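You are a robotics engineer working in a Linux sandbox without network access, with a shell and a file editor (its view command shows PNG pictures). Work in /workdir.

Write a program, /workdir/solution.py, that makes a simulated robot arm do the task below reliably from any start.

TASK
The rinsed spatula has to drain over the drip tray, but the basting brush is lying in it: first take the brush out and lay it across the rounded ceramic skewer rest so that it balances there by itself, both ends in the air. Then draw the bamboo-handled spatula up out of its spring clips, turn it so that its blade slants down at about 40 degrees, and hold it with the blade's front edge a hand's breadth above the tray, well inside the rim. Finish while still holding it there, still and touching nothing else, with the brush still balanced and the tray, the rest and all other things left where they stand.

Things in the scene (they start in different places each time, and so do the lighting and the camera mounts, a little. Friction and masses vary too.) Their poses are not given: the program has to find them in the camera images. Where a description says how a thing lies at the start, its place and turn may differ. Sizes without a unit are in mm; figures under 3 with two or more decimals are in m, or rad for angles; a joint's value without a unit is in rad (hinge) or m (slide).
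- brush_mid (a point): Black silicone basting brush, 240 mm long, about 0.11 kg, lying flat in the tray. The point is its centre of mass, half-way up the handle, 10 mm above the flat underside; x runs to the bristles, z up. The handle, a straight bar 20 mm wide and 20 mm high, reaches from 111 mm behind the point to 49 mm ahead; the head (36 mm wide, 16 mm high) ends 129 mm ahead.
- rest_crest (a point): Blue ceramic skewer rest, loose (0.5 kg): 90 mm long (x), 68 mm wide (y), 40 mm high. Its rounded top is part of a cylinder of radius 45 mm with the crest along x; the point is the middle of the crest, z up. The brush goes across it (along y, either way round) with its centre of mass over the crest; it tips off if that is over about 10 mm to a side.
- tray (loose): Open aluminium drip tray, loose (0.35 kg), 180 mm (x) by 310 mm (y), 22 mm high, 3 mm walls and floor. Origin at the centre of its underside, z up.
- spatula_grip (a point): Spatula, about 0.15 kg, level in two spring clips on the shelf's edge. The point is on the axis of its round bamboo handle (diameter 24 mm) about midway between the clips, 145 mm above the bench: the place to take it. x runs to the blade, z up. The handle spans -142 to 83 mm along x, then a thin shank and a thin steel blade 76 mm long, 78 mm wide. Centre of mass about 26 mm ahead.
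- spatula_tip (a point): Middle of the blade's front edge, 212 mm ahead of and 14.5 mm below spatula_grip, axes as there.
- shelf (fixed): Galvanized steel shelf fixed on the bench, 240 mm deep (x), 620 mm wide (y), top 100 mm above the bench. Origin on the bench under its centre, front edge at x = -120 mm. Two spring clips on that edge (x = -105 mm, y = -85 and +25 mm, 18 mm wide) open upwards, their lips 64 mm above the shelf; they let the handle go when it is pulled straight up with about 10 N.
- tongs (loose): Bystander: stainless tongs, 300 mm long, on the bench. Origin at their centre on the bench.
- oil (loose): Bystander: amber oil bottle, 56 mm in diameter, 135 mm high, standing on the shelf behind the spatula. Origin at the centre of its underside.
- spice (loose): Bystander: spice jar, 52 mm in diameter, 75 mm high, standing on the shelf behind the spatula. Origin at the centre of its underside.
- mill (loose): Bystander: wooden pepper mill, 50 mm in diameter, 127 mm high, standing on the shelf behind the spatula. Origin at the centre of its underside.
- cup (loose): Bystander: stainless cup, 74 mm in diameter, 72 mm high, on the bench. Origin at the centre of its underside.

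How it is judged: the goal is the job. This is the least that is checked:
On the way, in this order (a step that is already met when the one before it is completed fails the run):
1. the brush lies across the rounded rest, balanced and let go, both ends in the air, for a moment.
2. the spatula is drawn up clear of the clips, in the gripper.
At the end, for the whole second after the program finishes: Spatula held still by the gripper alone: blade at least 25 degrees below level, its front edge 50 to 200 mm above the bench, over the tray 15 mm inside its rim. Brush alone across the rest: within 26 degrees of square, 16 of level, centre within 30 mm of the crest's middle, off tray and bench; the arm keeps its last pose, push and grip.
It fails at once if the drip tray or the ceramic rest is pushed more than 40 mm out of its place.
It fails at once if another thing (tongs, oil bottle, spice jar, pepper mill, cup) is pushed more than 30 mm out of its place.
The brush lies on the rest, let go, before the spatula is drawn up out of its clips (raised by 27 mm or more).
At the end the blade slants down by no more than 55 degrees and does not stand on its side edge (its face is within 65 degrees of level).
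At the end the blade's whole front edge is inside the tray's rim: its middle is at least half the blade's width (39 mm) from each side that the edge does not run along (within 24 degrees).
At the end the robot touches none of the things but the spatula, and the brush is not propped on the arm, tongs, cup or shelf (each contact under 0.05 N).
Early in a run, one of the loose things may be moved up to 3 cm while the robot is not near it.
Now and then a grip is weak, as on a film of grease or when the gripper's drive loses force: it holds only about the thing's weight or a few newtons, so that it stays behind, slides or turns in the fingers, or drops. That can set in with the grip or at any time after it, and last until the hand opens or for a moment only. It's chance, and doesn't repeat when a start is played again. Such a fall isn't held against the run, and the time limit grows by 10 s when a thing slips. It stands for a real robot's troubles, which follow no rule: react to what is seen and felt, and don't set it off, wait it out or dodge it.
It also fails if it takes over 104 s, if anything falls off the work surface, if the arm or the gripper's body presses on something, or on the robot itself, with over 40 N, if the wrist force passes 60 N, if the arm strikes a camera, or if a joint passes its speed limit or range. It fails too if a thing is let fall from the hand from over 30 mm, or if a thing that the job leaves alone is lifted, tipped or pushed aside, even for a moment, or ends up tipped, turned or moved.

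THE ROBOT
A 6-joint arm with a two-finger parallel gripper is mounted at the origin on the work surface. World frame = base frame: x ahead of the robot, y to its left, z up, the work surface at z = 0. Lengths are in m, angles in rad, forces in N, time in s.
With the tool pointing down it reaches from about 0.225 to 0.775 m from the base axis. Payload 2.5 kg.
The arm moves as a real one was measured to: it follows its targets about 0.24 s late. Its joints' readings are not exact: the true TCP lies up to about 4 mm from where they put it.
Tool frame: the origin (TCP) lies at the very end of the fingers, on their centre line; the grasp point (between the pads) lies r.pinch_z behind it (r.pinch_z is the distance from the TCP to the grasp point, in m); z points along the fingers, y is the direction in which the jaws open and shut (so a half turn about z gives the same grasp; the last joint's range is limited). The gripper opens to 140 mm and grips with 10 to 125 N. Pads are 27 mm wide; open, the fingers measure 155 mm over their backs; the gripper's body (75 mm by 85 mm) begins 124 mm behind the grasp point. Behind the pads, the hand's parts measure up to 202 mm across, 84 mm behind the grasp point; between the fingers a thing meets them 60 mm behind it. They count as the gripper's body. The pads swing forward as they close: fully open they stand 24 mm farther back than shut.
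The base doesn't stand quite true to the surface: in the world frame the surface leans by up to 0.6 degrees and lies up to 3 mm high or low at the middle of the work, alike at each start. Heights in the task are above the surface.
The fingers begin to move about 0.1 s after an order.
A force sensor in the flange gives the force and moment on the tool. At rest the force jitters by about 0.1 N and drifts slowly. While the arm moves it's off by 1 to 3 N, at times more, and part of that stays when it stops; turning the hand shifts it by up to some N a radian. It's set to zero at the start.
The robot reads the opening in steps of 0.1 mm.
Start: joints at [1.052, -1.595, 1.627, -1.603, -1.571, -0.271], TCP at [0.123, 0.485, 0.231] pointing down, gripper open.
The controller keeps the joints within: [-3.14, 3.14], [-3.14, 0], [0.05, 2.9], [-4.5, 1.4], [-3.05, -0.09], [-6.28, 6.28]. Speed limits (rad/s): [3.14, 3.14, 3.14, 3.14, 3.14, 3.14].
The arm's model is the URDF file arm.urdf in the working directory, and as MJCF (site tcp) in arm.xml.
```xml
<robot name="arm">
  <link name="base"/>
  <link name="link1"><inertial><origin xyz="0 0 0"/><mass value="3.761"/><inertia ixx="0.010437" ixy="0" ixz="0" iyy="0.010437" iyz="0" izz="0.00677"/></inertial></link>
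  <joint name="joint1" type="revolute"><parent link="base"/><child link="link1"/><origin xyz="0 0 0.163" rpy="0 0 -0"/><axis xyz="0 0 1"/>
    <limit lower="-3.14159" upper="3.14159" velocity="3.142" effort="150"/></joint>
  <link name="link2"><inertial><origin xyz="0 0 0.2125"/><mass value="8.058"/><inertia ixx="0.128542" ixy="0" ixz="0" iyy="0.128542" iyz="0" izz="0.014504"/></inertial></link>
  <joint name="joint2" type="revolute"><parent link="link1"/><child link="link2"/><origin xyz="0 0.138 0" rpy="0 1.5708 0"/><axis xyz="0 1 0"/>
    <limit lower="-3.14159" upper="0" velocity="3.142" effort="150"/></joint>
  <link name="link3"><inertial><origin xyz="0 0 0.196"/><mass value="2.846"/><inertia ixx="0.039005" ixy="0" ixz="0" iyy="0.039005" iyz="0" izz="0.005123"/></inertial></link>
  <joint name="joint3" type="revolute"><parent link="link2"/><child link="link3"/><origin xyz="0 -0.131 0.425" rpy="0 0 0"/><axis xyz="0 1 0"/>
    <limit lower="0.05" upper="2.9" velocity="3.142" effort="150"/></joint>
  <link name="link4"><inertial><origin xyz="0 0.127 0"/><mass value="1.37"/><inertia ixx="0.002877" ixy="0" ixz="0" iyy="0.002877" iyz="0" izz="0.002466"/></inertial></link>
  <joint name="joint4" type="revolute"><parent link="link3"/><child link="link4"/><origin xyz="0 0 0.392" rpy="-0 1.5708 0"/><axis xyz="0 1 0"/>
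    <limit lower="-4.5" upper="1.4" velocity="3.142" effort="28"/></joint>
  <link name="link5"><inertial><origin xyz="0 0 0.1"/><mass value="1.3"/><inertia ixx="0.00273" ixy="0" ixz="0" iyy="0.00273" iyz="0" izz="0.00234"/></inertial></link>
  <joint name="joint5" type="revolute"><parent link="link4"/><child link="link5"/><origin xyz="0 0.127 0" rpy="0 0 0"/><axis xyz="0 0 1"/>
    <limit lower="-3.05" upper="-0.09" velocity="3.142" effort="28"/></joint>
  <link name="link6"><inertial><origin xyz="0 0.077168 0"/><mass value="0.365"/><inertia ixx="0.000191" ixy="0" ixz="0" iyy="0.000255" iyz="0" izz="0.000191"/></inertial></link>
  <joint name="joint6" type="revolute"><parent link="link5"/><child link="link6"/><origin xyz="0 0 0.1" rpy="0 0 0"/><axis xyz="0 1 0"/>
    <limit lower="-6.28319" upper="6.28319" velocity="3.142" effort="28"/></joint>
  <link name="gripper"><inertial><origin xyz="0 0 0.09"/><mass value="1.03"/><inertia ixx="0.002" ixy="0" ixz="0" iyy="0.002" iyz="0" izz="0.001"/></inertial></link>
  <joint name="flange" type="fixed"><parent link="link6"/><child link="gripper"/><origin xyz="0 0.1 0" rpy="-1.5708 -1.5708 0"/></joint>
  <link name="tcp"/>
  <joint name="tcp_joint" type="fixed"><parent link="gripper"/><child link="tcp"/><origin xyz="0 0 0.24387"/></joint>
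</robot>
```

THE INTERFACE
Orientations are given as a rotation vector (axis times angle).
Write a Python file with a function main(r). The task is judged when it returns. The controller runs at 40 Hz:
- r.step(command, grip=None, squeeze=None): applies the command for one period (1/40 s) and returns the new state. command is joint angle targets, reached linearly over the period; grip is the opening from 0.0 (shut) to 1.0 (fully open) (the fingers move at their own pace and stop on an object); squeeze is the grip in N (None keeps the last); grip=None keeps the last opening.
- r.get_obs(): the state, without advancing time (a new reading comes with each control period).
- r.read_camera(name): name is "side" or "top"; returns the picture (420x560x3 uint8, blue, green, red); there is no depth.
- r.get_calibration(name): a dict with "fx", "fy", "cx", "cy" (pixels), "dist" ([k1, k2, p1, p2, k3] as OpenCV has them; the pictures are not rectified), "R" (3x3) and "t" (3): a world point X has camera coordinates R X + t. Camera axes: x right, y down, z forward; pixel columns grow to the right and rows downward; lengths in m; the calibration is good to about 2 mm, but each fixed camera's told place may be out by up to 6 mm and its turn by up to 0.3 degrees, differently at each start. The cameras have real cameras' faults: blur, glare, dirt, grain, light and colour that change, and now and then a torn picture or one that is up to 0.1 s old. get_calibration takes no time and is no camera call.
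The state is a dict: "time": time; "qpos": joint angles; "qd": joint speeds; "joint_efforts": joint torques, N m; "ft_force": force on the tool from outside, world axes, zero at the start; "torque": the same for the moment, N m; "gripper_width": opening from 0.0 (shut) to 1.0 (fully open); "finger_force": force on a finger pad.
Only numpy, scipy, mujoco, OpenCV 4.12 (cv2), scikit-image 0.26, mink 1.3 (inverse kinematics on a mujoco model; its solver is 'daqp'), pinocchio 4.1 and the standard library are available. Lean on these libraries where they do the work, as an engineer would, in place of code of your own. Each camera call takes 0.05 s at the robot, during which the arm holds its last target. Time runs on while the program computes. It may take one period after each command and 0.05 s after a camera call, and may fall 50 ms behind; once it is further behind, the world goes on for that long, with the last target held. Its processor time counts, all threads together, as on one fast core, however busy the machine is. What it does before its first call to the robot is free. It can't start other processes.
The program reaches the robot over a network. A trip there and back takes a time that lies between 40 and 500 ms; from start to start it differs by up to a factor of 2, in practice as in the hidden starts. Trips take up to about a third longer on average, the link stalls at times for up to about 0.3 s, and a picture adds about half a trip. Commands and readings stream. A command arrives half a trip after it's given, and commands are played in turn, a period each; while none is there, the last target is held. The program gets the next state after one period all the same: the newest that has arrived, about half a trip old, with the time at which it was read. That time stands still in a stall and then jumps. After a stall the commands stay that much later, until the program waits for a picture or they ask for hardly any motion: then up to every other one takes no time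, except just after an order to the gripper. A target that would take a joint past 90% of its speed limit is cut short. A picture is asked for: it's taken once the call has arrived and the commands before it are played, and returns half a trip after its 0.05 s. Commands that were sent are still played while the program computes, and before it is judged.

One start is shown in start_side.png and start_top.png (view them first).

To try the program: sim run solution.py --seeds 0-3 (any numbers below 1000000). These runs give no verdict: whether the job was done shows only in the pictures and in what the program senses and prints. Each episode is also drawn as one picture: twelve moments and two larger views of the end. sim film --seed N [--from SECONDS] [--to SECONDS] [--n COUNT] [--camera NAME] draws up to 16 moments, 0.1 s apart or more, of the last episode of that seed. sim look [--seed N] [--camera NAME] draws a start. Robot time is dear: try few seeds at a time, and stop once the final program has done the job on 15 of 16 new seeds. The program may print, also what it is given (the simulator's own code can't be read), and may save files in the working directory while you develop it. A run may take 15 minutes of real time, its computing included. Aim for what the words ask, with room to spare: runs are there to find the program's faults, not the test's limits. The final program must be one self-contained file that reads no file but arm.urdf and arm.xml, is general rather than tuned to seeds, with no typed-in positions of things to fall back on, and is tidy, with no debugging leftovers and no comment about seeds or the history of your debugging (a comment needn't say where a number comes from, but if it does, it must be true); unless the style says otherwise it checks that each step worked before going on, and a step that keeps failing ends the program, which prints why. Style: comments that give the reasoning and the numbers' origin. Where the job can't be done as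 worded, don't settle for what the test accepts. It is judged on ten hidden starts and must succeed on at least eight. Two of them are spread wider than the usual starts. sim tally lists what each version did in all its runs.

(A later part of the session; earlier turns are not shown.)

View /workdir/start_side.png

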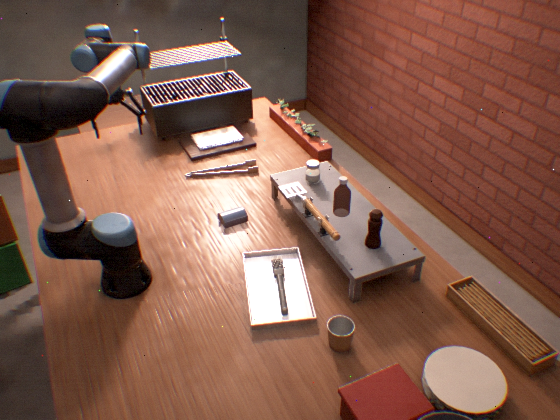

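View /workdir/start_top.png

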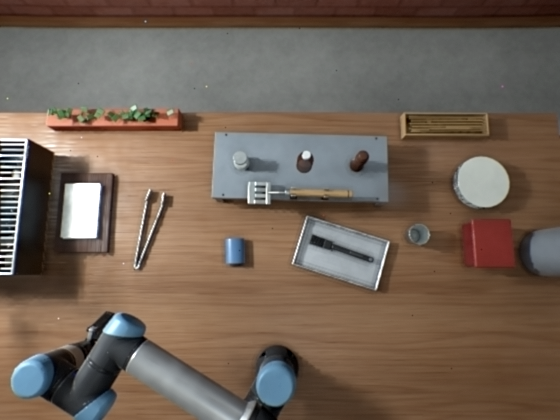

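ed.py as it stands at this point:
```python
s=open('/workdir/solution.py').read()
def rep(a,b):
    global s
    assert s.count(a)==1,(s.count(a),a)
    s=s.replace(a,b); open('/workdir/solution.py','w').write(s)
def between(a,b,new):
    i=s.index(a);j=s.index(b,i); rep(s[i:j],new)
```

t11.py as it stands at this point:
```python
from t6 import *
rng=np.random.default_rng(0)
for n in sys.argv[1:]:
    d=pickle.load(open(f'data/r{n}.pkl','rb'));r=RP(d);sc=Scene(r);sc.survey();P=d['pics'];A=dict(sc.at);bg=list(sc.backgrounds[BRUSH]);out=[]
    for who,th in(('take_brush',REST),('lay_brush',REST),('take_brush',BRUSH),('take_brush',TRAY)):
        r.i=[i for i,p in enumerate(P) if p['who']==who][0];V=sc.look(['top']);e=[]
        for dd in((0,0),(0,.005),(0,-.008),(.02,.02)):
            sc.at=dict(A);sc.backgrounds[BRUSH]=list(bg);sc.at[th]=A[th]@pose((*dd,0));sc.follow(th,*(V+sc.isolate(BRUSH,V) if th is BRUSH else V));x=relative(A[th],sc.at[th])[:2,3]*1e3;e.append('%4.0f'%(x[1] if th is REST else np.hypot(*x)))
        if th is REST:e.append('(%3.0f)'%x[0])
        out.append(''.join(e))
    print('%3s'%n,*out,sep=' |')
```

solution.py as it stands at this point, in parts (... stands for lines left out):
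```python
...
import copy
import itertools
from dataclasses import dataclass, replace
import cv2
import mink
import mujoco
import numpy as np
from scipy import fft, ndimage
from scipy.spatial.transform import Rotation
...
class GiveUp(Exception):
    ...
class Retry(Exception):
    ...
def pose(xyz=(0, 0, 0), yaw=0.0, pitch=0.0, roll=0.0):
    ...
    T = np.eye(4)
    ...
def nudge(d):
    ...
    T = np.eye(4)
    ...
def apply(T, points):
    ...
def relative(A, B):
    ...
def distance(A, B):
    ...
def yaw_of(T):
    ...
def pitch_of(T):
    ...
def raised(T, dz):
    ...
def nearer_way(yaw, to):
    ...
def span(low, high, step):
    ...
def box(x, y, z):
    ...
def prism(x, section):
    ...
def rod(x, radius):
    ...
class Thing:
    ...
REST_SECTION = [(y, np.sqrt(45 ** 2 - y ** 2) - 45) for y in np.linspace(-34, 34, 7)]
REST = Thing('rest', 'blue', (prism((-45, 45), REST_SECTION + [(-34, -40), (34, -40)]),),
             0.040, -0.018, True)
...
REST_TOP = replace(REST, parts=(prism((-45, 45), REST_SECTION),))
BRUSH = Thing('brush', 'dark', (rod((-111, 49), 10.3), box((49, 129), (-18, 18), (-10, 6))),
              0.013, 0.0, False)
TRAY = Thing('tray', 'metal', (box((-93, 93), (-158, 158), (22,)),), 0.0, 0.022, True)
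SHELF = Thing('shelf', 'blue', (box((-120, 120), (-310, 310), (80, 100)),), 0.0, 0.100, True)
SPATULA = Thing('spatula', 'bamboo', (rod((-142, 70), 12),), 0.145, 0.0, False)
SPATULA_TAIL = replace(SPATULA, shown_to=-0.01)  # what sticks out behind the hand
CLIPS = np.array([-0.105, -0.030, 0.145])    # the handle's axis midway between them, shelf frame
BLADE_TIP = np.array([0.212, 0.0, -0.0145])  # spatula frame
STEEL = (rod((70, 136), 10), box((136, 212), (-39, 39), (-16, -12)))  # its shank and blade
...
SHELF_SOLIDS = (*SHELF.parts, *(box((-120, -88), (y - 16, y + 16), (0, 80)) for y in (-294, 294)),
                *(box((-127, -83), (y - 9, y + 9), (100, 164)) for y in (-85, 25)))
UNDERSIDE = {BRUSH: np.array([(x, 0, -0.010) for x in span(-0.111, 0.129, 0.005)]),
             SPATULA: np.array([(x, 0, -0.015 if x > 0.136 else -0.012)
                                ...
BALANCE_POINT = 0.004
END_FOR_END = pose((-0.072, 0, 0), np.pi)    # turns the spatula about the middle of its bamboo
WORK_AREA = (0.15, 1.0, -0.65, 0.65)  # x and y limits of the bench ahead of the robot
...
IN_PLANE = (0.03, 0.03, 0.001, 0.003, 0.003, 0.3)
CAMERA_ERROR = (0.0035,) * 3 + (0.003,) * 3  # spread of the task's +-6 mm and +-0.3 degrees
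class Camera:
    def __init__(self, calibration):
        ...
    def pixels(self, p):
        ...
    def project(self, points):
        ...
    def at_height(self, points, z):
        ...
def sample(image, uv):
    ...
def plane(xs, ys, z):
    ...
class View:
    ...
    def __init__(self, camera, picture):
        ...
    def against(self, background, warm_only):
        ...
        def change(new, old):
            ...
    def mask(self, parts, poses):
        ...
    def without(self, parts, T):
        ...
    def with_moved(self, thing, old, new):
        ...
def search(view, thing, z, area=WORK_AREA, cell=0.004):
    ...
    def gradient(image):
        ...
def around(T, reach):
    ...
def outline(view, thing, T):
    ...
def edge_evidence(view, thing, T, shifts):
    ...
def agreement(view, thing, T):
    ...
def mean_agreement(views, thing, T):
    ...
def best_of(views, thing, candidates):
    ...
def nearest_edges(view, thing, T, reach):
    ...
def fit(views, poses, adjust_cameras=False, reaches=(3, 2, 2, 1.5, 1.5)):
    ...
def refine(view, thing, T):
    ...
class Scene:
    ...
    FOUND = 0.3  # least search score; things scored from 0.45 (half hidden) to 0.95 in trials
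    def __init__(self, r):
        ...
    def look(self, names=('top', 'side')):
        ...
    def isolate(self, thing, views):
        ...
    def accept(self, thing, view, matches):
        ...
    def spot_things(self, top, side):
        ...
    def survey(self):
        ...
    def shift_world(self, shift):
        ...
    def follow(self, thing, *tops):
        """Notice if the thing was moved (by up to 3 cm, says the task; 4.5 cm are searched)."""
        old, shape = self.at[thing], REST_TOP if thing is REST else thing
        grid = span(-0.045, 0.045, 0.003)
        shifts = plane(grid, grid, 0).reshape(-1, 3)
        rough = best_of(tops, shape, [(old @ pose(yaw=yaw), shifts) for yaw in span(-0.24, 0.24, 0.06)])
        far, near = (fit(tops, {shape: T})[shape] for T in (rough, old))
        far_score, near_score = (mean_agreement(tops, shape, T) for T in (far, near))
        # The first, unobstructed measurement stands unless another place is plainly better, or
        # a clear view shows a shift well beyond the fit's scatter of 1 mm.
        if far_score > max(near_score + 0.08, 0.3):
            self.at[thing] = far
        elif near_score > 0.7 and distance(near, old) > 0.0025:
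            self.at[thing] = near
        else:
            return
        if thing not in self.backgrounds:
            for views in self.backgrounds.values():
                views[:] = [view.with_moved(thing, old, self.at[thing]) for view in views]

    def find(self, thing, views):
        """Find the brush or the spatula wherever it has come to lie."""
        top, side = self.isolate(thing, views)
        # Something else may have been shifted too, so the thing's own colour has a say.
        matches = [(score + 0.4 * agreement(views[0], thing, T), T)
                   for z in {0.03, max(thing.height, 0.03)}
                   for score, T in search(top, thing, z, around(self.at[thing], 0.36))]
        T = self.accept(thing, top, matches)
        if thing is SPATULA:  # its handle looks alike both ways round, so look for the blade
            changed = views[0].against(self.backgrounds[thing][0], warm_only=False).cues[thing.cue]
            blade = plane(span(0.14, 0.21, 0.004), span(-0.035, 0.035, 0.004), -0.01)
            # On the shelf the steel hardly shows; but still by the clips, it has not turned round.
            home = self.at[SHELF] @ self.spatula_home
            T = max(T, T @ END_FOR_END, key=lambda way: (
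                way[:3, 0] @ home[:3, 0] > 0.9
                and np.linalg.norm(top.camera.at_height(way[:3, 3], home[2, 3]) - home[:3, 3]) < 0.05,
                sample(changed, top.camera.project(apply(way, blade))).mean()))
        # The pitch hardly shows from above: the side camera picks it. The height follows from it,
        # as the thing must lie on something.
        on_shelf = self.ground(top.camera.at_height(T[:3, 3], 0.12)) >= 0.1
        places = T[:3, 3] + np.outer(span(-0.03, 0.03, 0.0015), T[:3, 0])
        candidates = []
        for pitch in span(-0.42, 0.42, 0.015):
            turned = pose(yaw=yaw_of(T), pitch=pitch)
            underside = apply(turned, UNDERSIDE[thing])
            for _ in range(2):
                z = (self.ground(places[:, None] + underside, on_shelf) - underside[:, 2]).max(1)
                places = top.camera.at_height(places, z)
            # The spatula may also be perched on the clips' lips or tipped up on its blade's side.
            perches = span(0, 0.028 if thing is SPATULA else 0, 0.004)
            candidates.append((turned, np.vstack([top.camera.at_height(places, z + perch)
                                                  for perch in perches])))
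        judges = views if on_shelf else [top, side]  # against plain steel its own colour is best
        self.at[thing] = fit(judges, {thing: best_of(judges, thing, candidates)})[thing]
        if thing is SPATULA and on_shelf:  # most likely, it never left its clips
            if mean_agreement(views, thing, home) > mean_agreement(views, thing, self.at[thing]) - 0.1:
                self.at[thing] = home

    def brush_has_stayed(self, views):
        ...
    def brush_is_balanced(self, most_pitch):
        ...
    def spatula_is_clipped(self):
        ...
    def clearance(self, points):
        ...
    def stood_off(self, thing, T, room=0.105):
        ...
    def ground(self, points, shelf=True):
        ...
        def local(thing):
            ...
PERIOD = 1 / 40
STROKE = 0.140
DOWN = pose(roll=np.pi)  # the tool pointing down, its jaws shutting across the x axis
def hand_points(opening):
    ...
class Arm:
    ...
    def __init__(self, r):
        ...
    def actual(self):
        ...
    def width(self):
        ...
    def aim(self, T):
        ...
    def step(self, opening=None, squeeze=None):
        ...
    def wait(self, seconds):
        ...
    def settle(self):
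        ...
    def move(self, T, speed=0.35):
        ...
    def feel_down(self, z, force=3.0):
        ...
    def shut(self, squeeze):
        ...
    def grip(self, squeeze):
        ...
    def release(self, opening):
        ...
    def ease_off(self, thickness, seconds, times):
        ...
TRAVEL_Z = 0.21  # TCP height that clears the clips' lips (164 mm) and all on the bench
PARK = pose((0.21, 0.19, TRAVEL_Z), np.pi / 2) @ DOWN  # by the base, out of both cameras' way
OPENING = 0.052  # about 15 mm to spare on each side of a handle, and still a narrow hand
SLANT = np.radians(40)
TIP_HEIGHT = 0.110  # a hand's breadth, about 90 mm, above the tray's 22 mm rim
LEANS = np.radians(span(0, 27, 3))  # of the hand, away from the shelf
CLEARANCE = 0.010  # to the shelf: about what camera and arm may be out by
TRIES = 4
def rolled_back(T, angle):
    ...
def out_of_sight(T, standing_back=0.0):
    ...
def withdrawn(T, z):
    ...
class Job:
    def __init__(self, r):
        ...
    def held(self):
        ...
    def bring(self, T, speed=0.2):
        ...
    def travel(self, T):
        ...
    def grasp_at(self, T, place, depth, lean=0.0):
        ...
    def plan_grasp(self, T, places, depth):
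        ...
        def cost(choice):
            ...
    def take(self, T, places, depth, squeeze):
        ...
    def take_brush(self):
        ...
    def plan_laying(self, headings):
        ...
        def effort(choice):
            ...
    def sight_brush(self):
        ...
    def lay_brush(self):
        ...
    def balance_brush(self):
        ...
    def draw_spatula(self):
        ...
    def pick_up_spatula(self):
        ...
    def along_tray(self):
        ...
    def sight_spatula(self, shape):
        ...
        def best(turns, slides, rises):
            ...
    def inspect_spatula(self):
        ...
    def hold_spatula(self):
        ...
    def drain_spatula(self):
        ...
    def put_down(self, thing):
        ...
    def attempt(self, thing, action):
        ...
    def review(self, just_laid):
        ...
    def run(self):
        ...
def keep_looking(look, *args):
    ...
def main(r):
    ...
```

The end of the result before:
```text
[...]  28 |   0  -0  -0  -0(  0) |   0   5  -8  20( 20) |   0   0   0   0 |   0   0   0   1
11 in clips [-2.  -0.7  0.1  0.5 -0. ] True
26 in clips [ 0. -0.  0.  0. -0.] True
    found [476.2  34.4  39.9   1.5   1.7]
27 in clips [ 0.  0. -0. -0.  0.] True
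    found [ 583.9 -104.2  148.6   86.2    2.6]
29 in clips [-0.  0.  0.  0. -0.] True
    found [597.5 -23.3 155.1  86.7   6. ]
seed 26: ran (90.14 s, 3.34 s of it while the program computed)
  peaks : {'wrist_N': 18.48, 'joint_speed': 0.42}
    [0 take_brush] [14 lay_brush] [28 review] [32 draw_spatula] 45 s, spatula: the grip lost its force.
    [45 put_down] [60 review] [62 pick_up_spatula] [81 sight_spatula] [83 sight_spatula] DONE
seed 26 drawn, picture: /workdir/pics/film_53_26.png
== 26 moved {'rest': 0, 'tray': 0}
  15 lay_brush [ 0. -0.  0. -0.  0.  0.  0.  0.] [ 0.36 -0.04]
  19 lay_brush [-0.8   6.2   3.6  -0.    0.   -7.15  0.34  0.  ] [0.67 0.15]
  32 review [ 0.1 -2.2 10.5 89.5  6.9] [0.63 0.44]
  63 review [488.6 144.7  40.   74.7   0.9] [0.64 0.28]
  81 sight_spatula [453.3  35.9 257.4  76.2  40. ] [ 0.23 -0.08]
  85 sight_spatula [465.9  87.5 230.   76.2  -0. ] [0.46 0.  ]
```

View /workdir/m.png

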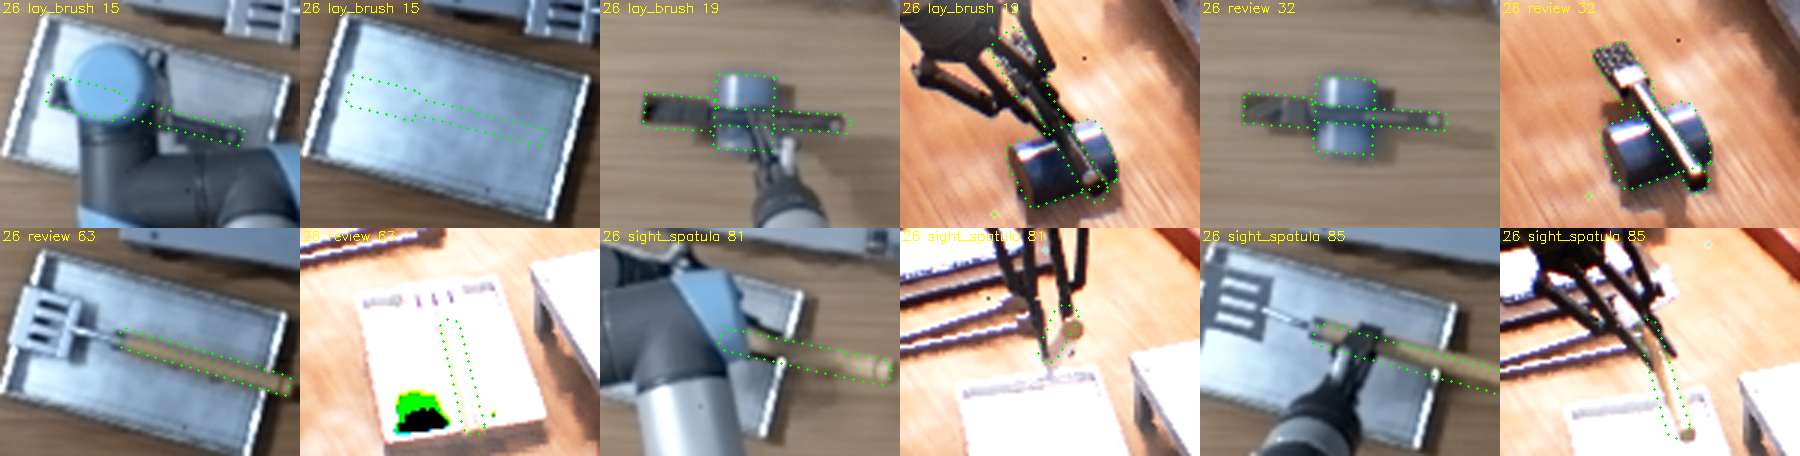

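```bash
cd /workdir; python3 - <<'E'
from ed import *
between("        far_score, near_score =","    def find(self",'''        far_score, near_score, old_score = (mean_agreement(tops, shape, T) for T in (far, near, old))
        new, score = (far, far_score) if far_score > near_score + 0.03 else (near, near_score)
        # The first, unobstructed measurement stands unless the new one is plainly better, or
        # a clear view shows a shift well beyond the fit's scatter of 1 mm.
        if score > max(old_score + 0.08, 0.3) or (score > 0.7 and distance(new, old) > 0.0025):
            self.at[thing] = new
            if thing not in self.backgrounds:
                for views in self.backgrounds.values():
                    views[:] = [view.with_moved(thing, old, new) for view in views]

''')
E
python3 t11.py 0b 4 9 11 15 21 90 23 28; sed -n '/^class Scene/,$p' solution.py | head -c 29000
```

```bash
cd /workdir; sed -n '/def draw_spatula/,$p' solution.py; awk 'length>102' solution.py; wc -l solution.py
```

```text
 0b |   0  -0  -0  -0(  1) |   0   5  -8   2(  2) |   0   0   0   0 |   0   2   1   2
  4 |   0   0   0   0(  0) |   0   5  -8   6(  3) |   0   0   1   0 |   0   0   0   0
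  9 |  -0   0  -0   1(  1) |  -0   5   0   0(  1) |   0   4  11  11 |   0   1   1   1
 11 |   0  -0  -0   0(  1) |   0   5  -1  -0(  1) |   5   5   5   5 |   0   5   1   1
 15 |   0  -0  -0  -0(  0) |   0  -1  -2  -1(  0) |   0   1   0   0 |   0   0   0   0
 21 |  -0   0   0   0(  1) |  -0   0   0   0(  1) |   0   1   0  19 |   0   2   2   2
 90 |   0  -1  -1  -1( -0) |   0   5  -8  13(  4) |   0   0   0   0 |   0   5   1   0
 23 |  -0   0   0   0(  0) |  -0   5  -8  -6( -1) |   0   1   1   1 |   0   1   1   2
 28 |   0  -0  -0  -0(  0) |   0   5  -8   1(  0) |   0   0   0   0 |   0   0   0   1
class Scene:
    """Where the things were last seen."""

    FOUND = 0.3  # least search score; things scored from 0.45 (half hidden) to 0.95 in trials

    def __init__(self, r):
        self.r = r
        self.cameras = {name: Camera(r.get_calibration(name)) for name in ('top', 'side')}
        self.at = {}
        self.spatula_home = None  # its pose at the start, in the shelf's frame
        self.backgrounds = {}  # for the brush and the spatula: top and side views without it

    def look(self, names=('top', 'side')):
        return [View(self.cameras[name], self.r.read_camera(name)) for name in names]

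    def isolate(self, thing, views):
        return [view.against(empty, warm_only=thing is SPATULA)
                for view, empty in zip(views, self.backgrounds[thing])]

    def accept(self, thing, view, matches):
        score, T = max(matches, key=lambda match: match[0])
        if score < self.FOUND:
            raise Retry(f'the {thing.name} is not to be seen')
        return refine(view, thing, T)

    def spot_things(self, top, side):
        """Rough poses of the shelf, tray, rest and spatula at the start."""
        at = {SHELF: self.accept(SHELF, top, search(top, SHELF, 0, cell=0.008))}
        # Dazzled or half under the shelf, the tray looks no likelier than other bright oblongs,
        # but it is the one with the brush in it.
        brushes = sorted(search(top, BRUSH, BRUSH.height), key=lambda match: -match[0])
        trays = []
        for _ in range(3):
            if brushes:
                brush_score, brush = brushes[0]
                trays += [((score + brush_score) / 2 * (distance(T, brush) < 0.09), T)
                          for score, T in search(top, TRAY, 0, around(brush, 0.24))]
                brushes = [match for match in brushes if distance(match[1], brush) > 0.1]
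        at[TRAY] = self.accept(TRAY, top, trays)
        # From above the steel cup looks much like the rest, so blueness and the side camera (not
        # yet aligned) have a say. The arm's blue caps show at x < 0.25 m at the start.
        face = plane(span(-0.03, 0.03, 0.005), span(-0.02, 0.02, 0.005), 0)
        doubt = plane(span(-0.015, 0.015, 0.003), span(-0.024, 0.024, 0.006), 0).reshape(-1, 3)
        at[REST] = self.accept(REST, top, [
            (score + sample(top.cues['blue'], top.camera.project(apply(T, face))).mean() / 25
             + edge_evidence(side, REST, T, doubt)[0].mean(1).max(), T)
            for score, T in search(top, REST, REST.height, (0.25, *WORK_AREA[1:]))])
        clips = at[SHELF] @ pose(CLIPS)
        shifts = plane(span(-0.008, 0.008, 0.002), span(-0.02, 0.02, 0.002), 0).reshape(-1, 3)
        handle = best_of([top], SPATULA, [(clips @ pose(yaw=yaw), shifts @ clips[:3, :3].T)
                                          for yaw in (np.pi / 2, -np.pi / 2)])
        at[SPATULA] = self.accept(SPATULA, top, [(agreement(top, SPATULA, handle), handle)])
        return at

    def survey(self):
        """Find everything as it lies at the start, and make the two cameras agree."""
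        top, side = self.look()
        at = fit([top, side], self.spot_things(top, side), adjust_cameras=True,
                 reaches=(7, 5, 4, 3, 2, 2, 1.5, 1.5))
        at[REST] = refine(top, REST_TOP, at[REST])
        at[BRUSH] = self.accept(BRUSH, top, search(top, BRUSH, BRUSH.height, around(at[TRAY], 0.18)))
        self.at, self.spatula_home = at, relative(at[SHELF], at[SPATULA])
        self.backgrounds[BRUSH] = [view.without(BRUSH.parts, at[BRUSH]) for view in (top, side)]

    def shift_world(self, shift):
        """Move all that is seen, now and later, to where the arm finds it."""
        for camera in self.cameras.values():
            camera.T = camera.T @ pose(-shift)
        self.at = {thing: pose(shift) @ T for thing, T in self.at.items()}

    def follow(self, thing, *tops):
        """Notice if the thing was moved (by up to 3 cm, says the task; 4.5 cm are searched)."""
        old, shape = self.at[thing], REST_TOP if thing is REST else thing
        grid = span(-0.045, 0.045, 0.003)
        shifts = plane(grid, grid, 0).reshape(-1, 3)
        rough = best_of(tops, shape, [(old @ pose(yaw=yaw), shifts) for yaw in span(-0.24, 0.24, 0.06)])
        far, near = (fit(tops, {shape: T})[shape] for T in (rough, old))
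        far_score, near_score, old_score = (mean_agreement(tops, shape, T) for T in (far, near, old))
        new, score = (far, far_score) if far_score > near_score + 0.03 else (near, near_score)
        # The first, unobstructed measurement stands unless the new one is plainly better, or
        # a clear view shows a shift well beyond the fit's scatter of 1 mm.
        if score > max(old_score + 0.08, 0.3) or (score > 0.7 and distance(new, old) > 0.0025):
            self.at[thing] = new
            if thing not in self.backgrounds:
                for views in self.backgrounds.values():
                    views[:] = [view.with_moved(thing, old, new) for view in views]

    def find(self, thing, views):
        """Find the brush or the spatula wherever it has come to lie."""
        top, side = self.isolate(thing, views)
        # Something else may have been shifted too, so the thing's own colour has a say.
        matches = [(score + 0.4 * agreement(views[0], thing, T), T)
                   for z in {0.03, max(thing.height, 0.03)}
                   for score, T in search(top, thing, z, around(self.at[thing], 0.36))]
        T = self.accept(thing, top, matches)
        if thing is SPATULA:  # its handle looks alike both ways round, so look for the blade
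            changed = views[0].against(self.backgrounds[thing][0], warm_only=False).cues[thing.cue]
            blade = plane(span(0.14, 0.21, 0.004), span(-0.035, 0.035, 0.004), -0.01)
            # On the shelf the steel hardly shows; but still by the clips, it has not turned round.
            home = self.at[SHELF] @ self.spatula_home
            T = max(T, T @ END_FOR_END, key=lambda way: (
                way[:3, 0] @ home[:3, 0] > 0.9
                and np.linalg.norm(top.camera.at_height(way[:3, 3], home[2, 3]) - home[:3, 3]) < 0.05,
                sample(changed, top.camera.project(apply(way, blade))).mean()))
        # The pitch hardly shows from above: the side camera picks it. The height follows from it,
        # as the thing must lie on something.
        on_shelf = self.ground(top.camera.at_height(T[:3, 3], 0.12)) >= 0.1
        places = T[:3, 3] + np.outer(span(-0.03, 0.03, 0.0015), T[:3, 0])
        candidates = []
        for pitch in span(-0.42, 0.42, 0.015):
            turned = pose(yaw=yaw_of(T), pitch=pitch)
            underside = apply(turned, UNDERSIDE[thing])
            for _ in range(2):
                z = (self.ground(places[:, None] + underside, on_shelf) - underside[:, 2]).max(1)
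                places = top.camera.at_height(places, z)
            # The spatula may also be perched on the clips' lips or tipped up on its blade's side.
            perches = span(0, 0.028 if thing is SPATULA else 0, 0.004)
            candidates.append((turned, np.vstack([top.camera.at_height(places, z + perch)
                                                  for perch in perches])))
        judges = views if on_shelf else [top, side]  # against plain steel its own colour is best
        self.at[thing] = fit(judges, {thing: best_of(judges, thing, candidates)})[thing]
        if thing is SPATULA and on_shelf:  # most likely, it never left its clips
            if mean_agreement(views, thing, home) > mean_agreement(views, thing, self.at[thing]) - 0.1:
                self.at[thing] = home

    def brush_has_stayed(self, views):
        """Whether the brush, once found balanced, still shows in that very place."""
        return SPATULA in self.backgrounds and max(
            agreement(view, BRUSH, self.at[BRUSH]) for view in self.isolate(BRUSH, views)) > 0.45

    def brush_is_balanced(self, most_pitch):
        """Whether the brush was last seen across the middle of the rest, about level."""
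        brush = relative(self.at[REST], self.at[BRUSH])
        return (np.all(abs(brush[:3, 3] - (0, 0, 0.010)) < (0.025, 0.014, 0.008))
                and abs(brush[0, 0]) < np.sin(np.radians(20)) and abs(pitch_of(brush)) < most_pitch)

    def spatula_is_clipped(self):
        spatula = relative(self.at[SHELF] @ pose(CLIPS), self.at[SPATULA])
        return (np.all(abs(spatula[:3, 3]) < (0.010, 0.040, 0.007))
                and abs(spatula[1, 0]) > np.cos(np.radians(5)))

    def clearance(self, points):
        """The least distance from the points to the shelf and all that juts out with it."""
        solids = [(self.at[SHELF], solid) for solid in SHELF_SOLIDS]
        if self.spatula_is_clipped():
            solids += [(self.at[SPATULA], part) for part in SPATULA.parts + STEEL]
        gaps = []
        for T, corners in solids:
            local = apply(np.linalg.inv(T), points)
            gaps.append(np.maximum(corners.min(0) - local, local - corners.max(0)).max(1).min())
        return min(gaps)

    def stood_off(self, thing, T, room=0.105):
        """T drawn back until there is `room` to the shelf's edge, and 50 mm at the thing's ends.

        The usual room is half the hand (70 mm), the blade's overhang (24 mm) and a margin.
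        """
        local = relative(self.at[SHELF], T)
        excess = 0.120 + max(local[0, 3] + room, apply(local, UNDERSIDE[thing])[:, 0].max() + 0.05)
        return pose(-max(excess, 0) * self.at[SHELF][:3, 0]) @ T

    def ground(self, points, shelf=True):
        """The height of the known surfaces under the points."""
        def local(thing):
            return np.moveaxis(apply(np.linalg.inv(self.at[thing]), points), -1, 0)[:2]

        x, y = abs(local(TRAY))
        outside = np.maximum(x - 0.090, y - 0.155)
        z = np.select([outside < -0.006, outside < 0.004], [0.003, 0.022])
        x, y = abs(local(REST))
        arch = REST.height - 0.045 + np.sqrt(np.maximum(0.045 ** 2 - y ** 2, 0))
        z = np.where((x < 0.047) & (y < 0.036), arch, z)
        if shelf:
            x, y = local(SHELF)
            z = np.where((abs(x) < 0.120) & (abs(y) < 0.310), 0.100, z)
            in_clip = (abs(x - CLIPS[0]) < 0.012) & (abs(abs(y - CLIPS[1]) - 0.055) < 0.009)
            z = np.where(in_clip, CLIPS[2] - 0.012, z)
        return z


# ---------------------------------------------------------------- moving

PERIOD = 1 / 40
STROKE = 0.140
DOWN = pose(roll=np.pi)  # the tool pointing down, its jaws shutting across the x axis


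def hand_points(opening):
    """Points on the hand's outer edges in the tool frame, after the task's sizes and pictures."""
    back = span(0, 0.20, 0.005)
    pad = opening / 2
    half_width = np.interp(back, (0, 0.065, 0.080, 0.170, 0.200),
                           (pad + 0.008, pad + 0.014, pad + 0.031, 0.064 + 0.1 * opening, 0.055))
    half_depth = np.interp(back, (0.065, 0.170), (0.014, 0.020))
    return np.vstack([np.c_[x * half_depth, y * half_width, -back]
                      for x in (-1, 0, 1) for y in (-1, 1)])


class Arm:
    """Straight-line moves of the TCP, touching, and gripping with a watch on the grip."""

    def __init__(self, r):
        model = mujoco.MjModel.from_xml_path('arm.xml')
        self.commanded, self.measured = mink.Configuration(model), mink.Configuration(model)
        self.task = mink.FrameTask('tcp', 'site', position_cost=1.0, orientation_cost=0.3)
        self.limits = [mink.ConfigurationLimit(model)]
        self.r = r
        self.state = r.get_obs()
        self.commanded.update(self.state['qpos'])
        self.target = self.actual()
        self.squeeze = None      # the grip in N while something is held
        self.need_firm = False   # whether a lasting loss of grip force interrupts a move
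        self.weak_for = 0.0

    def actual(self):
        self.measured.update(self.state['qpos'])
        return self.measured.get_transform_frame_to_world('tcp', 'site').as_matrix()

    def width(self):
        return self.state['gripper_width'] * STROKE

    def aim(self, T):
        start = self.commanded.q
        self.task.set_target(mink.SE3.from_matrix(T))
        for _ in range(20):
            if abs(self.task.compute_error(self.commanded)).max() < 1e-5:
                self.target = T
                return
            change = mink.solve_ik(self.commanded, [self.task], 1.0, 'daqp', 1e-8, limits=self.limits)
            self.commanded.integrate_inplace(change, 1.0)
        self.commanded.update(start)
        raise GiveUp(f'the arm cannot reach {T[:3, 3].round(3)}')

    def step(self, opening=None, squeeze=None):
        grip = None if opening is None else opening / STROKE
        self.state = self.r.step(self.commanded.q, grip=grip, squeeze=squeeze)
        if self.squeeze is None:
            return
        if self.width() < 0.010:  # half the thinner handle
            self.squeeze = None
            raise Retry('it slipped out of the fingers')
        weak = self.state['finger_force'] < self.squeeze / 4
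        self.weak_for = self.weak_for + PERIOD if weak else 0.0
        if self.need_firm and self.weak_for > 0.5:
            raise Retry('the grip lost its force')

    def wait(self, seconds):
        """Stand still; returns the mean force on the tool."""
        forces = []
        for _ in range(round(seconds / PERIOD)):
            self.step()
            forces.append(self.state['ft_force'])
        return np.mean(forces, 0)

    def settle(self):
        """Wait until the arm, which runs about half a second behind, has arrived."""
        self.wait(0.3)
        for _ in range(40):
            if distance(self.actual(), self.target) < 0.002 and abs(self.state['qd']).max() < 0.01:
                return
            self.step()

    def move(self, T, speed=0.35):
        """A minimum-jerk move at a mean of at most `speed` m/s, and 1 rad/s in any joint."""
        start = self.target
        change = relative(start, T)
        shift, turn = change[:3, 3], Rotation.from_matrix(change[:3, :3]).as_rotvec()
        # A dry run shows whether the path is in reach, and how fast the joints would turn.
        path = [self.commanded.q]
        for s in span(0.1, 1, 0.1):
            self.aim(start @ nudge(np.r_[shift, turn] * s))
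            path.append(self.commanded.q)
        self.commanded.update(path[0])
        joint_turn = abs(np.diff(path, axis=0)).max() / 0.1
        count = int((0.3 + max(np.linalg.norm(shift) / speed, joint_turn)) / PERIOD)
        for s in np.arange(1, count + 1) / count:
            self.aim(start @ nudge(np.r_[shift, turn] * s ** 3 * (10 - 15 * s + 6 * s * s)))
            self.step()

    def feel_down(self, z, force=3.0):
        """Lower the TCP to height z, or until it meets something. Returns whether it did.

        A contact was measured to give 11 to 15 N per mm, and news of it comes late. So the target
        never leads the measured height by over 2 mm, which bounds the force at any delay.
        """
        self.settle()
        free = self.wait(0.15)[2]
        heights = [self.actual()[2, 3]]
        while heights[-1] > z + 0.001:
            stuck = len(heights) > 60 and heights[-60] - heights[-1] < 0.001  # for 1.5 s
            if stuck or self.state['ft_force'][2] - free > force:
                self.aim(raised(self.target, heights[-1] - self.target[2, 3]))
                return True
            lower = max(z, heights[-1] - 0.002, self.target[2, 3] - 0.01 * PERIOD)
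            self.aim(raised(self.target, lower - self.target[2, 3]))
            self.step()
            heights.append(self.actual()[2, 3])
        return False

    def shut(self, squeeze):
        """Close at 40 mm/s, so that a thing is pushed to the middle and not knocked there."""
        for opening in np.arange(self.width(), 0.016, -0.04 * PERIOD):
            self.step(opening, squeeze)
        self.step(0.0, squeeze)
        self.wait(0.6)

    def grip(self, squeeze):
        """Take a handle (20 or 24 mm thick); a grip that stays feeble is made anew."""
        for _ in range(3):
            self.shut(squeeze)
            if self.state['finger_force'] < squeeze / 2:
                self.wait(0.4)  # the reading may be held up by a stall of the link
            if not 0.014 < self.width() < 0.029:
                raise Retry('the fingers did not shut on the handle')
            if self.state['finger_force'] >= squeeze / 2:
                self.squeeze, self.weak_for = squeeze, 0.0
                return
            self.release(0.040)
        raise Retry('the grip stays weak')

    def release(self, opening):
        self.squeeze, self.need_firm = None, False
        self.step(opening)
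        self.wait(0.5)

    def ease_off(self, thickness, seconds, times):
        """Relax the pads slowly, then free the thing for `seconds` and catch it, several times."""
        self.squeeze = None
        light = thickness - 0.0006  # about 10 N: the pads were measured to give 18 N per mm
        free = max(thickness + 0.0012, self.width() + 0.0026)
        for width in np.arange(self.width(), light, 0.006 * PERIOD):
            self.step(width)
        for width in (free, light) * times:
            for _ in range(round(seconds / PERIOD)):
                self.step(width, 10)


# ---------------------------------------------------------------- the job

TRAVEL_Z = 0.21  # TCP height that clears the clips' lips (164 mm) and all on the bench
PARK = pose((0.21, 0.19, TRAVEL_Z), np.pi / 2) @ DOWN  # by the base, out of both cameras' way
OPENING = 0.052  # about 15 mm to spare on each side of a handle, and still a narrow hand
SLANT = np.radians(40)
TIP_HEIGHT = 0.110  # a hand's breadth, about 90 mm, above the tray's 22 mm rim
LEANS = np.radians(span(0, 27, 3))  # of the hand, away from the shelf
CLEARANCE = 0.010  # to the shelf: about what camera and arm may be out by
TRIES = 4


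def rolled_back(T, angle):
    """T rolled about its own x axis so that what is above it leans towards the robot's base."""
    return T @ pose(roll=np.copysign(angle, T[:2, 1] @ T[:2, 3]))


def out_of_sight(T, standing_back=0.0):
    """T rolled so that a hand above it hides nothing along its x axis from the top camera."""
    for angle in np.radians(span(0, 30, 5))[::-1]:
        rolled = rolled_back(T, angle) @ pose((0, 0, standing_back))
        # The wrist, 344 mm up the tool, stays well outside the arm's least reach of 225 mm.
        if np.linalg.norm(apply(rolled, (0, 0, 0.344))[:2]) > 0.27:
            break
    return rolled


def withdrawn(T, z):
    """The TCP pose T moved along the fingers to height z."""
    return T @ pose((0, 0, (z - T[2, 3]) / T[2, 2]))


class Job:
    def __init__(self, r):
        self.arm = Arm(r)
        self.scene = Scene(r)
        self.hand = None  # the TCP's pose in the frame of the thing that is being taken or held
        self.trim = np.zeros(3)  # correction to the brush's place, learnt from a poor balance

    def held(self):
        """Where the arm has the held thing."""
        return self.arm.target @ np.linalg.inv(self.hand)

    def bring(self, T, speed=0.2):
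        """Move the held thing to pose T."""
        self.arm.move(T @ self.hand, speed)

    def travel(self, T):
        """Draw the fingers straight out, go up, and then across to above the TCP pose T."""
        arm = self.arm
        if arm.target[2, 3] < TRAVEL_Z - 0.005:
            out = withdrawn(arm.target, min(arm.target[2, 3] + 0.1, TRAVEL_Z))
            arm.move(out, 0.25)
            if out[2, 3] < TRAVEL_Z - 0.005:
                arm.move(raised(out, TRAVEL_Z - out[2, 3]))
        over = raised(T, max(TRAVEL_Z - T[2, 3], 0))
        if not np.allclose(over, arm.target, atol=1e-3):
            arm.move(over)

    def grasp_at(self, T, place, depth, lean=0.0):
        """The TCP pose at `place` along a handle, the fingertips `depth` beyond its axis."""
        flip = nearer_way(0, yaw_of(self.arm.target) - yaw_of(T))
        return rolled_back(T, lean) @ pose((place, 0, -depth), flip) @ DOWN

    def plan_grasp(self, T, places, depth):
        """The TCP pose and opening that leave room for the fingers, and for the hand above them."""
        def cost(choice):
            place, opening, lean = choice
            across = (opening / 2 + span(0, 0.010, 0.005)) * [[-1], [1]]
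            tips = apply(T, plane(place + span(-0.014, 0.014, 0.007), across.ravel(), -0.002))
            blocked = np.any(self.scene.ground(tips, T[2, 3] > 0.1) > tips[..., 2])
            body = apply(self.grasp_at(T, place, depth, lean), hand_points(opening))
            lack = max(CLEARANCE - self.scene.clearance(body[body[:, 2] > T[2, 3]]), 0)
            # In mm of missing clearance: 10 degrees of lean weigh as 1, a narrower hand about 1.
            return (20 * blocked + 1000 * lack + 6 * lean + 100 * (OPENING - opening)
                    + 50 * abs(place - places[0]))

        place, opening, lean = min(itertools.product(places, (OPENING, 0.040), LEANS), key=cost)
        return self.grasp_at(T, place, depth, lean), opening

    def take(self, T, places, depth, squeeze):
        """Feel the way down past a handle that lies at pose T, and grip it."""
        arm = self.arm
        goal, opening = self.plan_grasp(T, places, depth)
        self.hand = relative(T, goal)
        arm.step(opening)
        if distance(arm.target, goal) > 0.15:
            self.travel(withdrawn(goal, goal[2, 3] + 0.12))
        droop = abs(goal[2, 1]) * opening / 2  # of the lower finger of a leaning hand
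        arm.move(raised(goal, depth + droop + 0.016), 0.15)  # just above the handle
        if arm.feel_down(goal[2, 3]):
            if arm.target[2, 3] > goal[2, 3] + depth + 0.003:
                raise Retry('the fingers met something before they were round the handle')
            arm.move(raised(arm.target, max(0.004 - droop / 2, 0.001)))  # the pads swing forward
        arm.grip(squeeze)

    def take_brush(self):
        arm, scene = self.arm, self.scene
        # A last look from close by: once the robot is near, nobody moves the brush any more.
        lookout = self.grasp_at(out_of_sight(scene.at[BRUSH], 0.08), 0, 0)
        arm.step(OPENING)
        self.travel(lookout)
        arm.move(lookout)
        arm.settle()
        views = scene.look(['top'])
        scene.follow(TRAY, views[0])
        scene.follow(BRUSH, *views, *scene.isolate(BRUSH, views))
        # At the centre of mass if there is room, and 5 mm short of the underside, so that the
        # fingers touch neither the tray now nor the rest later.
        self.take(scene.at[BRUSH], (0, -0.02, 0.02, -0.04, -0.06), 0.005, 30)
        # The square handle turns to lie flat between the pads, however the hand leans.
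        self.hand = pose((self.hand[0, 3], 0, -0.005), yaw_of(self.hand)) @ DOWN
        self.bring(raised(self.held(), max(0.048 - self.held()[2, 3], 0.010)), 0.1)  # over the rim

    def plan_laying(self, headings):
        """The brush's pose on the rest, and the hand's lean.

        Square, central and upright if the shelf allows; if not, with as little of each as will do.
        """
        rest = self.scene.at[REST]
        body = apply(self.hand, hand_points(0.030))
        length = span(-0.111, 0.129, 0.01)
        sides = np.vstack([np.c_[length, side * np.where(length > 0.045, 0.018, 0.010), 0 * length]
                           for side in (-1, 1)])
        points = np.vstack([body, sides])
        now = yaw_of(self.held())

        def effort(choice):
            heading, shift, skew, lean = choice
            return 6 * lean + 80 * abs(shift) + 8 * abs(skew) + 3 * (np.cos(heading - now) < 0)

        best, best_cost = None, np.inf
        shifts, skews = span(-0.016, 0.016, 0.008), span(-0.2, 0.2, 0.1)
        for choice in sorted(itertools.product(headings, shifts, skews, LEANS), key=effort):
            if effort(choice) >= best_cost:
                break
            heading, shift, skew, lean = choice
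            T = pose((*apply(rest, (shift, 0, 0))[:2], REST.height + 0.010), heading + skew)
            lack = max(CLEARANCE - self.scene.clearance(apply(rolled_back(T, lean), points)), 0)
            if effort(choice) + 1000 * lack < best_cost:
                best, best_cost = (T, lean), effort(choice) + 1000 * lack
        return best

    def sight_brush(self):
        """Measure the held brush and the rest in the same picture."""
        scene = self.scene
        self.arm.settle()
        views = scene.look()
        scene.follow(REST, views[0])
        top, side = scene.isolate(BRUSH, views)
        # The brush may have slid or turned in the fingers, and camera and arm disagree a little.
        believed = self.held()
        axes = pose(yaw=yaw_of(believed))[:3, :3]
        shifts = plane(span(-0.06, 0.06, 0.002), span(-0.014, 0.014, 0.002), 0).reshape(-1, 3)
        seen = best_of([views[0], top, side], BRUSH,
                       [(believed @ pose(pitch=pitch), shifts @ axes.T)
                        for pitch in span(-0.48, 0.48, 0.04)])
        turn = pitch_of(relative(believed, seen))
        if abs(turn) < 0.1:  # no more than the doubt of this measurement
            seen, turn = seen @ pose(pitch=-turn), 0.0
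        seen = fit([views[0], top], {BRUSH: seen})[BRUSH]
        if max(agreement(view, BRUSH, seen) for view in (views[0], top)) < 0.25:
            print('The held brush is hard to see; going by where it was gripped.')
            return
        along, across = (seen - believed)[:3, 3] @ axes[:, :2]
        self.hand = relative(pose((along, 0, 0), pitch=turn), self.hand)
        scene.shift_world(-across * axes[:, 1])  # the jaws centre it, so this is the camera's error

    def lay_brush(self):
        arm, scene = self.arm, self.scene
        scene.follow(REST, *scene.look(['top']))
        square = yaw_of(scene.at[REST]) + np.pi / 2
        goal, _ = self.plan_laying([square, square + np.pi])
        # It is carried only 25 mm above the rest, so that a drop does not take it far. To swing
        # round, it needs its longer end's 129 mm of room, and a margin.
        start = raised(self.held(), max(goal[2, 3] + 0.025 - self.held()[2, 3], 0))
        room = 0.105 if start[:3, 0] @ goal[:3, 0] > 0.5 else 0.15
        self.bring(scene.stood_off(BRUSH, start, room), 0.15)
        self.bring(out_of_sight(scene.stood_off(BRUSH, raised(goal, 0.025), room)))
        self.sight_brush()

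        square = nearer_way(yaw_of(scene.at[REST]) + np.pi / 2, yaw_of(goal))
        goal, lean = self.plan_laying([square])
        scene.at[BRUSH] = goal
        goal = pose(self.trim) @ rolled_back(goal, lean) @ pose((-BALANCE_POINT, 0, 0))
        # A brush that has sunk to the very fingertips hangs 15 mm lower than planned. Under the
        # shelf's edge there is less headroom, and it has to come in low, from the front.
        above = raised(goal, 0.015)
        if scene.clearance(apply(above, np.vstack(BRUSH.parts))) < CLEARANCE:
            above = raised(goal, 0.008)
            self.bring(scene.stood_off(BRUSH, above))
        self.bring(above, 0.1)
        if not arm.feel_down((goal @ self.hand)[2, 3] - 0.015, force=2.0):
            raise Retry('the brush did not meet the rest')
        arm.move(raised(arm.target, 0.008 * np.sin(lean)))  # a leaning hand opens downwards
        arm.wait(0.3)
        # Simply let go, the brush swings to twice its resting tilt, slides off if it is 5 mm out,
        # and otherwise rocks on, every 0.7 s. Caught after a quarter swing it is at its resting
        # tilt, so a few such short releases leave it still.
        thickness = 0.020 * (np.cos(lean) + np.sin(lean))  # lying flat, between leaning pads
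        arm.ease_off(thickness, 0.175, 4)
        arm.release(0.032)

    def balance_brush(self):
        self.take_brush()
        self.lay_brush()

    def draw_spatula(self):
        """Take the spatula between its clips and pull it straight up."""
        arm, scene = self.arm, self.scene
        seen, clips = scene.at[SPATULA], scene.at[SHELF] @ pose(CLIPS)
        spatula = pose((*seen[:2, 3], SPATULA.height),
                       nearer_way(yaw_of(clips) + np.pi / 2, yaw_of(seen)))
        # Towards the centre of mass, so that its weight twists the grip less, but with 15 mm
        # between pad and clip: half the clips' gap, 46 mm, less half a pad, 13.5 mm, less 15 mm.
        place = relative(spatula, clips)[0, 3] + 0.0175
        self.hand = relative(spatula, self.grasp_at(spatula, place, arm.r.pinch_z))
        arm.step(OPENING)
        self.travel(spatula @ self.hand)
        self.bring(spatula, 0.08)
        arm.settle()
        # The clips do not let the handle move to the middle of the jaws, so the hand must: it
        # shuts lightly and gives way to the side force, at about 6 N per mm, before it squeezes.
        free = arm.wait(0.15)
        arm.shut(15)
        jaw_axis = arm.target[:3, 1]
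```

```text
    def draw_spatula(self):
        """Take the spatula between its clips and pull it straight up."""
        arm, scene = self.arm, self.scene
        seen, clips = scene.at[SPATULA], scene.at[SHELF] @ pose(CLIPS)
        spatula = pose((*seen[:2, 3], SPATULA.height),
                       nearer_way(yaw_of(clips) + np.pi / 2, yaw_of(seen)))
        # Towards the centre of mass, so that its weight twists the grip less, but with 15 mm
        # between pad and clip: half the clips' gap, 46 mm, less half a pad, 13.5 mm, less 15 mm.
        place = relative(spatula, clips)[0, 3] + 0.0175
        self.hand = relative(spatula, self.grasp_at(spatula, place, arm.r.pinch_z))
        arm.step(OPENING)
        self.travel(spatula @ self.hand)
        self.bring(spatula, 0.08)
        arm.settle()
        # The clips do not let the handle move to the middle of the jaws, so the hand must: it
        # shuts lightly and gives way to the side force, at about 6 N per mm, before it squeezes.
        free = arm.wait(0.15)
        arm.shut(15)
        jaw_axis = arm.target[:3, 1]
        for _ in range(5):
            push = (arm.wait(0.15) - free) @ jaw_axis
            if abs(push) < 4:
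                break
            arm.move(pose(jaw_axis * np.clip(push / 6000, -0.004, 0.004)) @ arm.target)
            arm.wait(0.6)
        arm.grip(60)
        self.bring(raised(self.held(), 0.060), 0.05)  # the fingertips, too, must clear the lips

    def pick_up_spatula(self):
        """Take the spatula from where it fell or was put down, near its centre of mass."""
        spatula = self.scene.at[SPATULA]
        self.take(spatula, (0.022, 0.0, 0.045, -0.025, -0.05), 0.011, 60)
        lifted = raised(self.held(), 0.030)
        self.bring(lifted, 0.1)
        if spatula[2, 3] < 0.1:  # it may lie partly under the shelf's edge
            self.bring(self.scene.stood_off(SPATULA, lifted))
        self.bring(raised(self.held(), max(TRAVEL_Z - lifted[2, 3], 0.02)), 0.15)

    def along_tray(self):
        """The middle of the tray's underside, x along its length the way the spatula points."""
        tray = self.scene.at[TRAY]
        # A tray may reach under the shelf: keep half the blade and 45 mm from the edge. Moved by
        # at most 22 mm, the blade's corners are still 26 mm inside the rim.
        near = relative(self.scene.at[SHELF], tray)
        away = -np.sign(near[0, 0]) * np.clip(near[0, 3] + 0.120 + 0.039 + 0.045, 0, 0.022)
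        return pose((*apply(tray, (away, 0, 0))[:2], 0),
                    nearer_way(yaw_of(tray) + np.pi / 2, yaw_of(self.held())))

    def sight_spatula(self, shape):
        """The held spatula's pose if it seems to have turned or slid in the fingers, else None."""
        self.arm.settle()
        views = self.scene.look()
        views = [views[0], *self.scene.isolate(SPATULA, views)]
        believed = self.held()
        pivot = pose((self.hand[0, 3], 0, 0))

        def best(turns, slides, rises):
            sideways = (-0.004, 0, 0.004)  # the jaws centre it, but camera and arm err a little
            shifts = np.array(list(itertools.product(slides, sideways, rises)))
            turned = [believed @ pivot @ pose(pitch=turn) @ np.linalg.inv(pivot) for turn in turns]
            T = best_of(views, shape, [(T, shifts @ T[:3, :3].T) for T in turned])
            return T, mean_agreement(views, shape, T)

        # 6 degrees and 12 mm are of no concern: the slant has 15 degrees to spare either way.
        little = span(-0.012, 0.012, 0.003)
        _, kept_score = best(span(-0.1, 0.1, 0.025), little, little)
        moved, moved_score = best(span(-0.6, 1.2, 0.05), span(-0.03, 0.072, 0.006),
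                                  span(-0.020, 0.028, 0.004))
        if max(kept_score, moved_score) < 0.25:
            print('The held spatula is hard to see; going by where it was gripped.')
            return None
        return moved if moved_score > kept_score + 0.05 else None

    def inspect_spatula(self):
        """Show the spatula to both cameras, level, and note how it sits. Returns if it had moved."""
        self.bring(out_of_sight(self.along_tray() @ pose((-0.1, 0, 0.23))), 0.15)
        moved = self.sight_spatula(SPATULA)
        if moved is not None:
            self.hand = relative(moved, self.arm.target)
        return moved is not None

    def hold_spatula(self):
        """Slant the spatula over the middle of the tray, and see that it stays so."""
        arm, tray = self.arm, self.along_tray()
        goal = tray @ pose((0, 0, TIP_HEIGHT), pitch=SLANT) @ pose(-BLADE_TIP)
        # Level until it is off the shelf, which the blade would otherwise dip into.
        self.bring(tray @ pose((-0.1, 0, self.held()[2, 3])))
        arm.need_firm = True
        in_doubt = True
        for _ in range(3):
            self.bring(goal, 0.1)
            arm.wait(1.0)
            # Slanted, it is half hidden and nearly end-on to the side camera. That view can raise
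            # a doubt, but is too poor to correct by.
            if not in_doubt or self.sight_spatula(SPATULA_TAIL) is None:
                arm.wait(0.6)  # long enough for a weak grip to be noticed
                return
            in_doubt = self.inspect_spatula()
        raise Retry('it keeps moving in the fingers')

    def drain_spatula(self):
        if self.scene.spatula_is_clipped():
            self.draw_spatula()
        else:
            self.pick_up_spatula()
        self.hold_spatula()

    def put_down(self, thing):
        """Lower what is still held until it is borne, so that letting go is no fall."""
        arm, scene = self.arm, self.scene
        arm.need_firm = False
        if thing is SPATULA:
            # It may hang at any angle. On a quarter circle about a spot in the tray, with the
            # 0.19 m from hand to tip as radius, the tip lands on that spot and is not pushed on.
            # The lightest grip lets it pivot. Its handle will stick out over the tray's end, so
            # it goes to the side of the tray that is clear of the brush.
            brush = apply(scene.at[BRUSH], UNDERSIDE[BRUSH])
            lanes = [scene.stood_off(SPATULA, self.along_tray() @ pose((-0.08, y, 0)), 0.085)
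                     for y in (0, -0.03, 0.03)]
            lane = max(lanes, key=lambda T: min(
                np.linalg.norm(brush - apply(T, (-0.16, 0, 0.04)), axis=1).min(), 0.05))
            arm.step(0.0, 10)
            for angle in np.radians([90, 65, 40, 14]):
                grip = lane @ pose((0.19 * (1 - np.cos(angle)), 0, 0.01 + 0.19 * np.sin(angle)))
                arm.move(self.grasp_at(grip, 0, arm.r.pinch_z), 0.2)
        arm.feel_down(0.005, force=4.0)
        arm.wait(0.4)

    def attempt(self, thing, action):
        """Try a step. If it fails, the hand ends up empty and the thing's last place is noted."""
        try:
            action()
            return True
        except Retry as why:
            print(f'{self.arm.state["time"]:.0f} s, {thing.name}: {why}.')
        try:
            if self.arm.squeeze is not None:
                self.put_down(thing)
        except Retry as why:
            print(f'While the {thing.name} was being put down, {why}.')
        self.scene.at[thing] = self.arm.actual() @ np.linalg.inv(self.hand)
        self.arm.release(0.040)
        return False

    def review(self, just_laid):
        """Stand back and look. Returns the thing that is to be dealt with next."""
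        scene = self.scene
        self.travel(PARK)
        self.arm.wait(0.2)
        views = scene.look()
        scene.follow(REST, views[0])
        scene.follow(TRAY, views[0])
        if just_laid or not scene.brush_has_stayed(views):
            scene.find(BRUSH, views)
        # An end meets the bench at a pitch of 17 degrees. A brush that balances with little to
        # spare is laid anew as long as there is time: that takes 30 s, and the spatula 20 s.
        if not scene.brush_is_balanced(np.radians(10 if self.arm.state['time'] < 45 else 13)):
            print('The brush is not balanced on the rest.')
            if just_laid:
                # It tilts by 1 rad per 35 mm of offset: the rest's radius less half its own height.
                brush = scene.at[BRUSH]
                self.trim[:2] -= brush[:2, 0] * np.clip(0.035 * pitch_of(brush), -0.005, 0.005)
            return BRUSH
        if SPATULA in scene.backgrounds:
            scene.find(SPATULA, views)
        else:  # still untouched in its clips
            for thing, seen in ((SPATULA, views), (BRUSH, scene.backgrounds[BRUSH])):
                scene.backgrounds[thing] = [view.without(SPATULA.parts + STEEL, scene.at[SPATULA])
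                                            for view in seen]
        return SPATULA

    def run(self):
        keep_looking(self.scene.survey)
        actions = {BRUSH: self.balance_brush, SPATULA: self.drain_spatula}
        tries = {BRUSH: 0, SPATULA: 0}
        thing = BRUSH
        while tries[thing] < TRIES:
            tries[thing] += 1
            done = self.attempt(thing, actions[thing])
            if done and thing is SPATULA:
                return
            thing = keep_looking(self.review, done)
        raise GiveUp(f'{TRIES} tries with the {thing.name} have failed')


def keep_looking(look, *args):
    """A picture may be torn or dazzled, so a look that finds nothing is repeated."""
    for _ in range(TRIES):
        try:
            return look(*args)
        except Retry as why:
            reason = str(why)
    raise GiveUp(reason)


def main(r):
    try:
        Job(r).run()
        print('Done: the brush is balanced and the spatula is held over the tray.')
    except GiveUp as why:
        print(f'Stopped: {why}.')
            light = ndimage.median_filter(cv2.resize(new - old, (70, 53), None, 0, 0, cv2.INTER_AREA), 9)
        rough = best_of(tops, shape, [(old @ pose(yaw=yaw), shifts) for yaw in span(-0.24, 0.24, 0.06)])
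            if mean_agreement(views, thing, home) > mean_agreement(views, thing, self.at[thing]) - 0.1:
1141 solution.py
```

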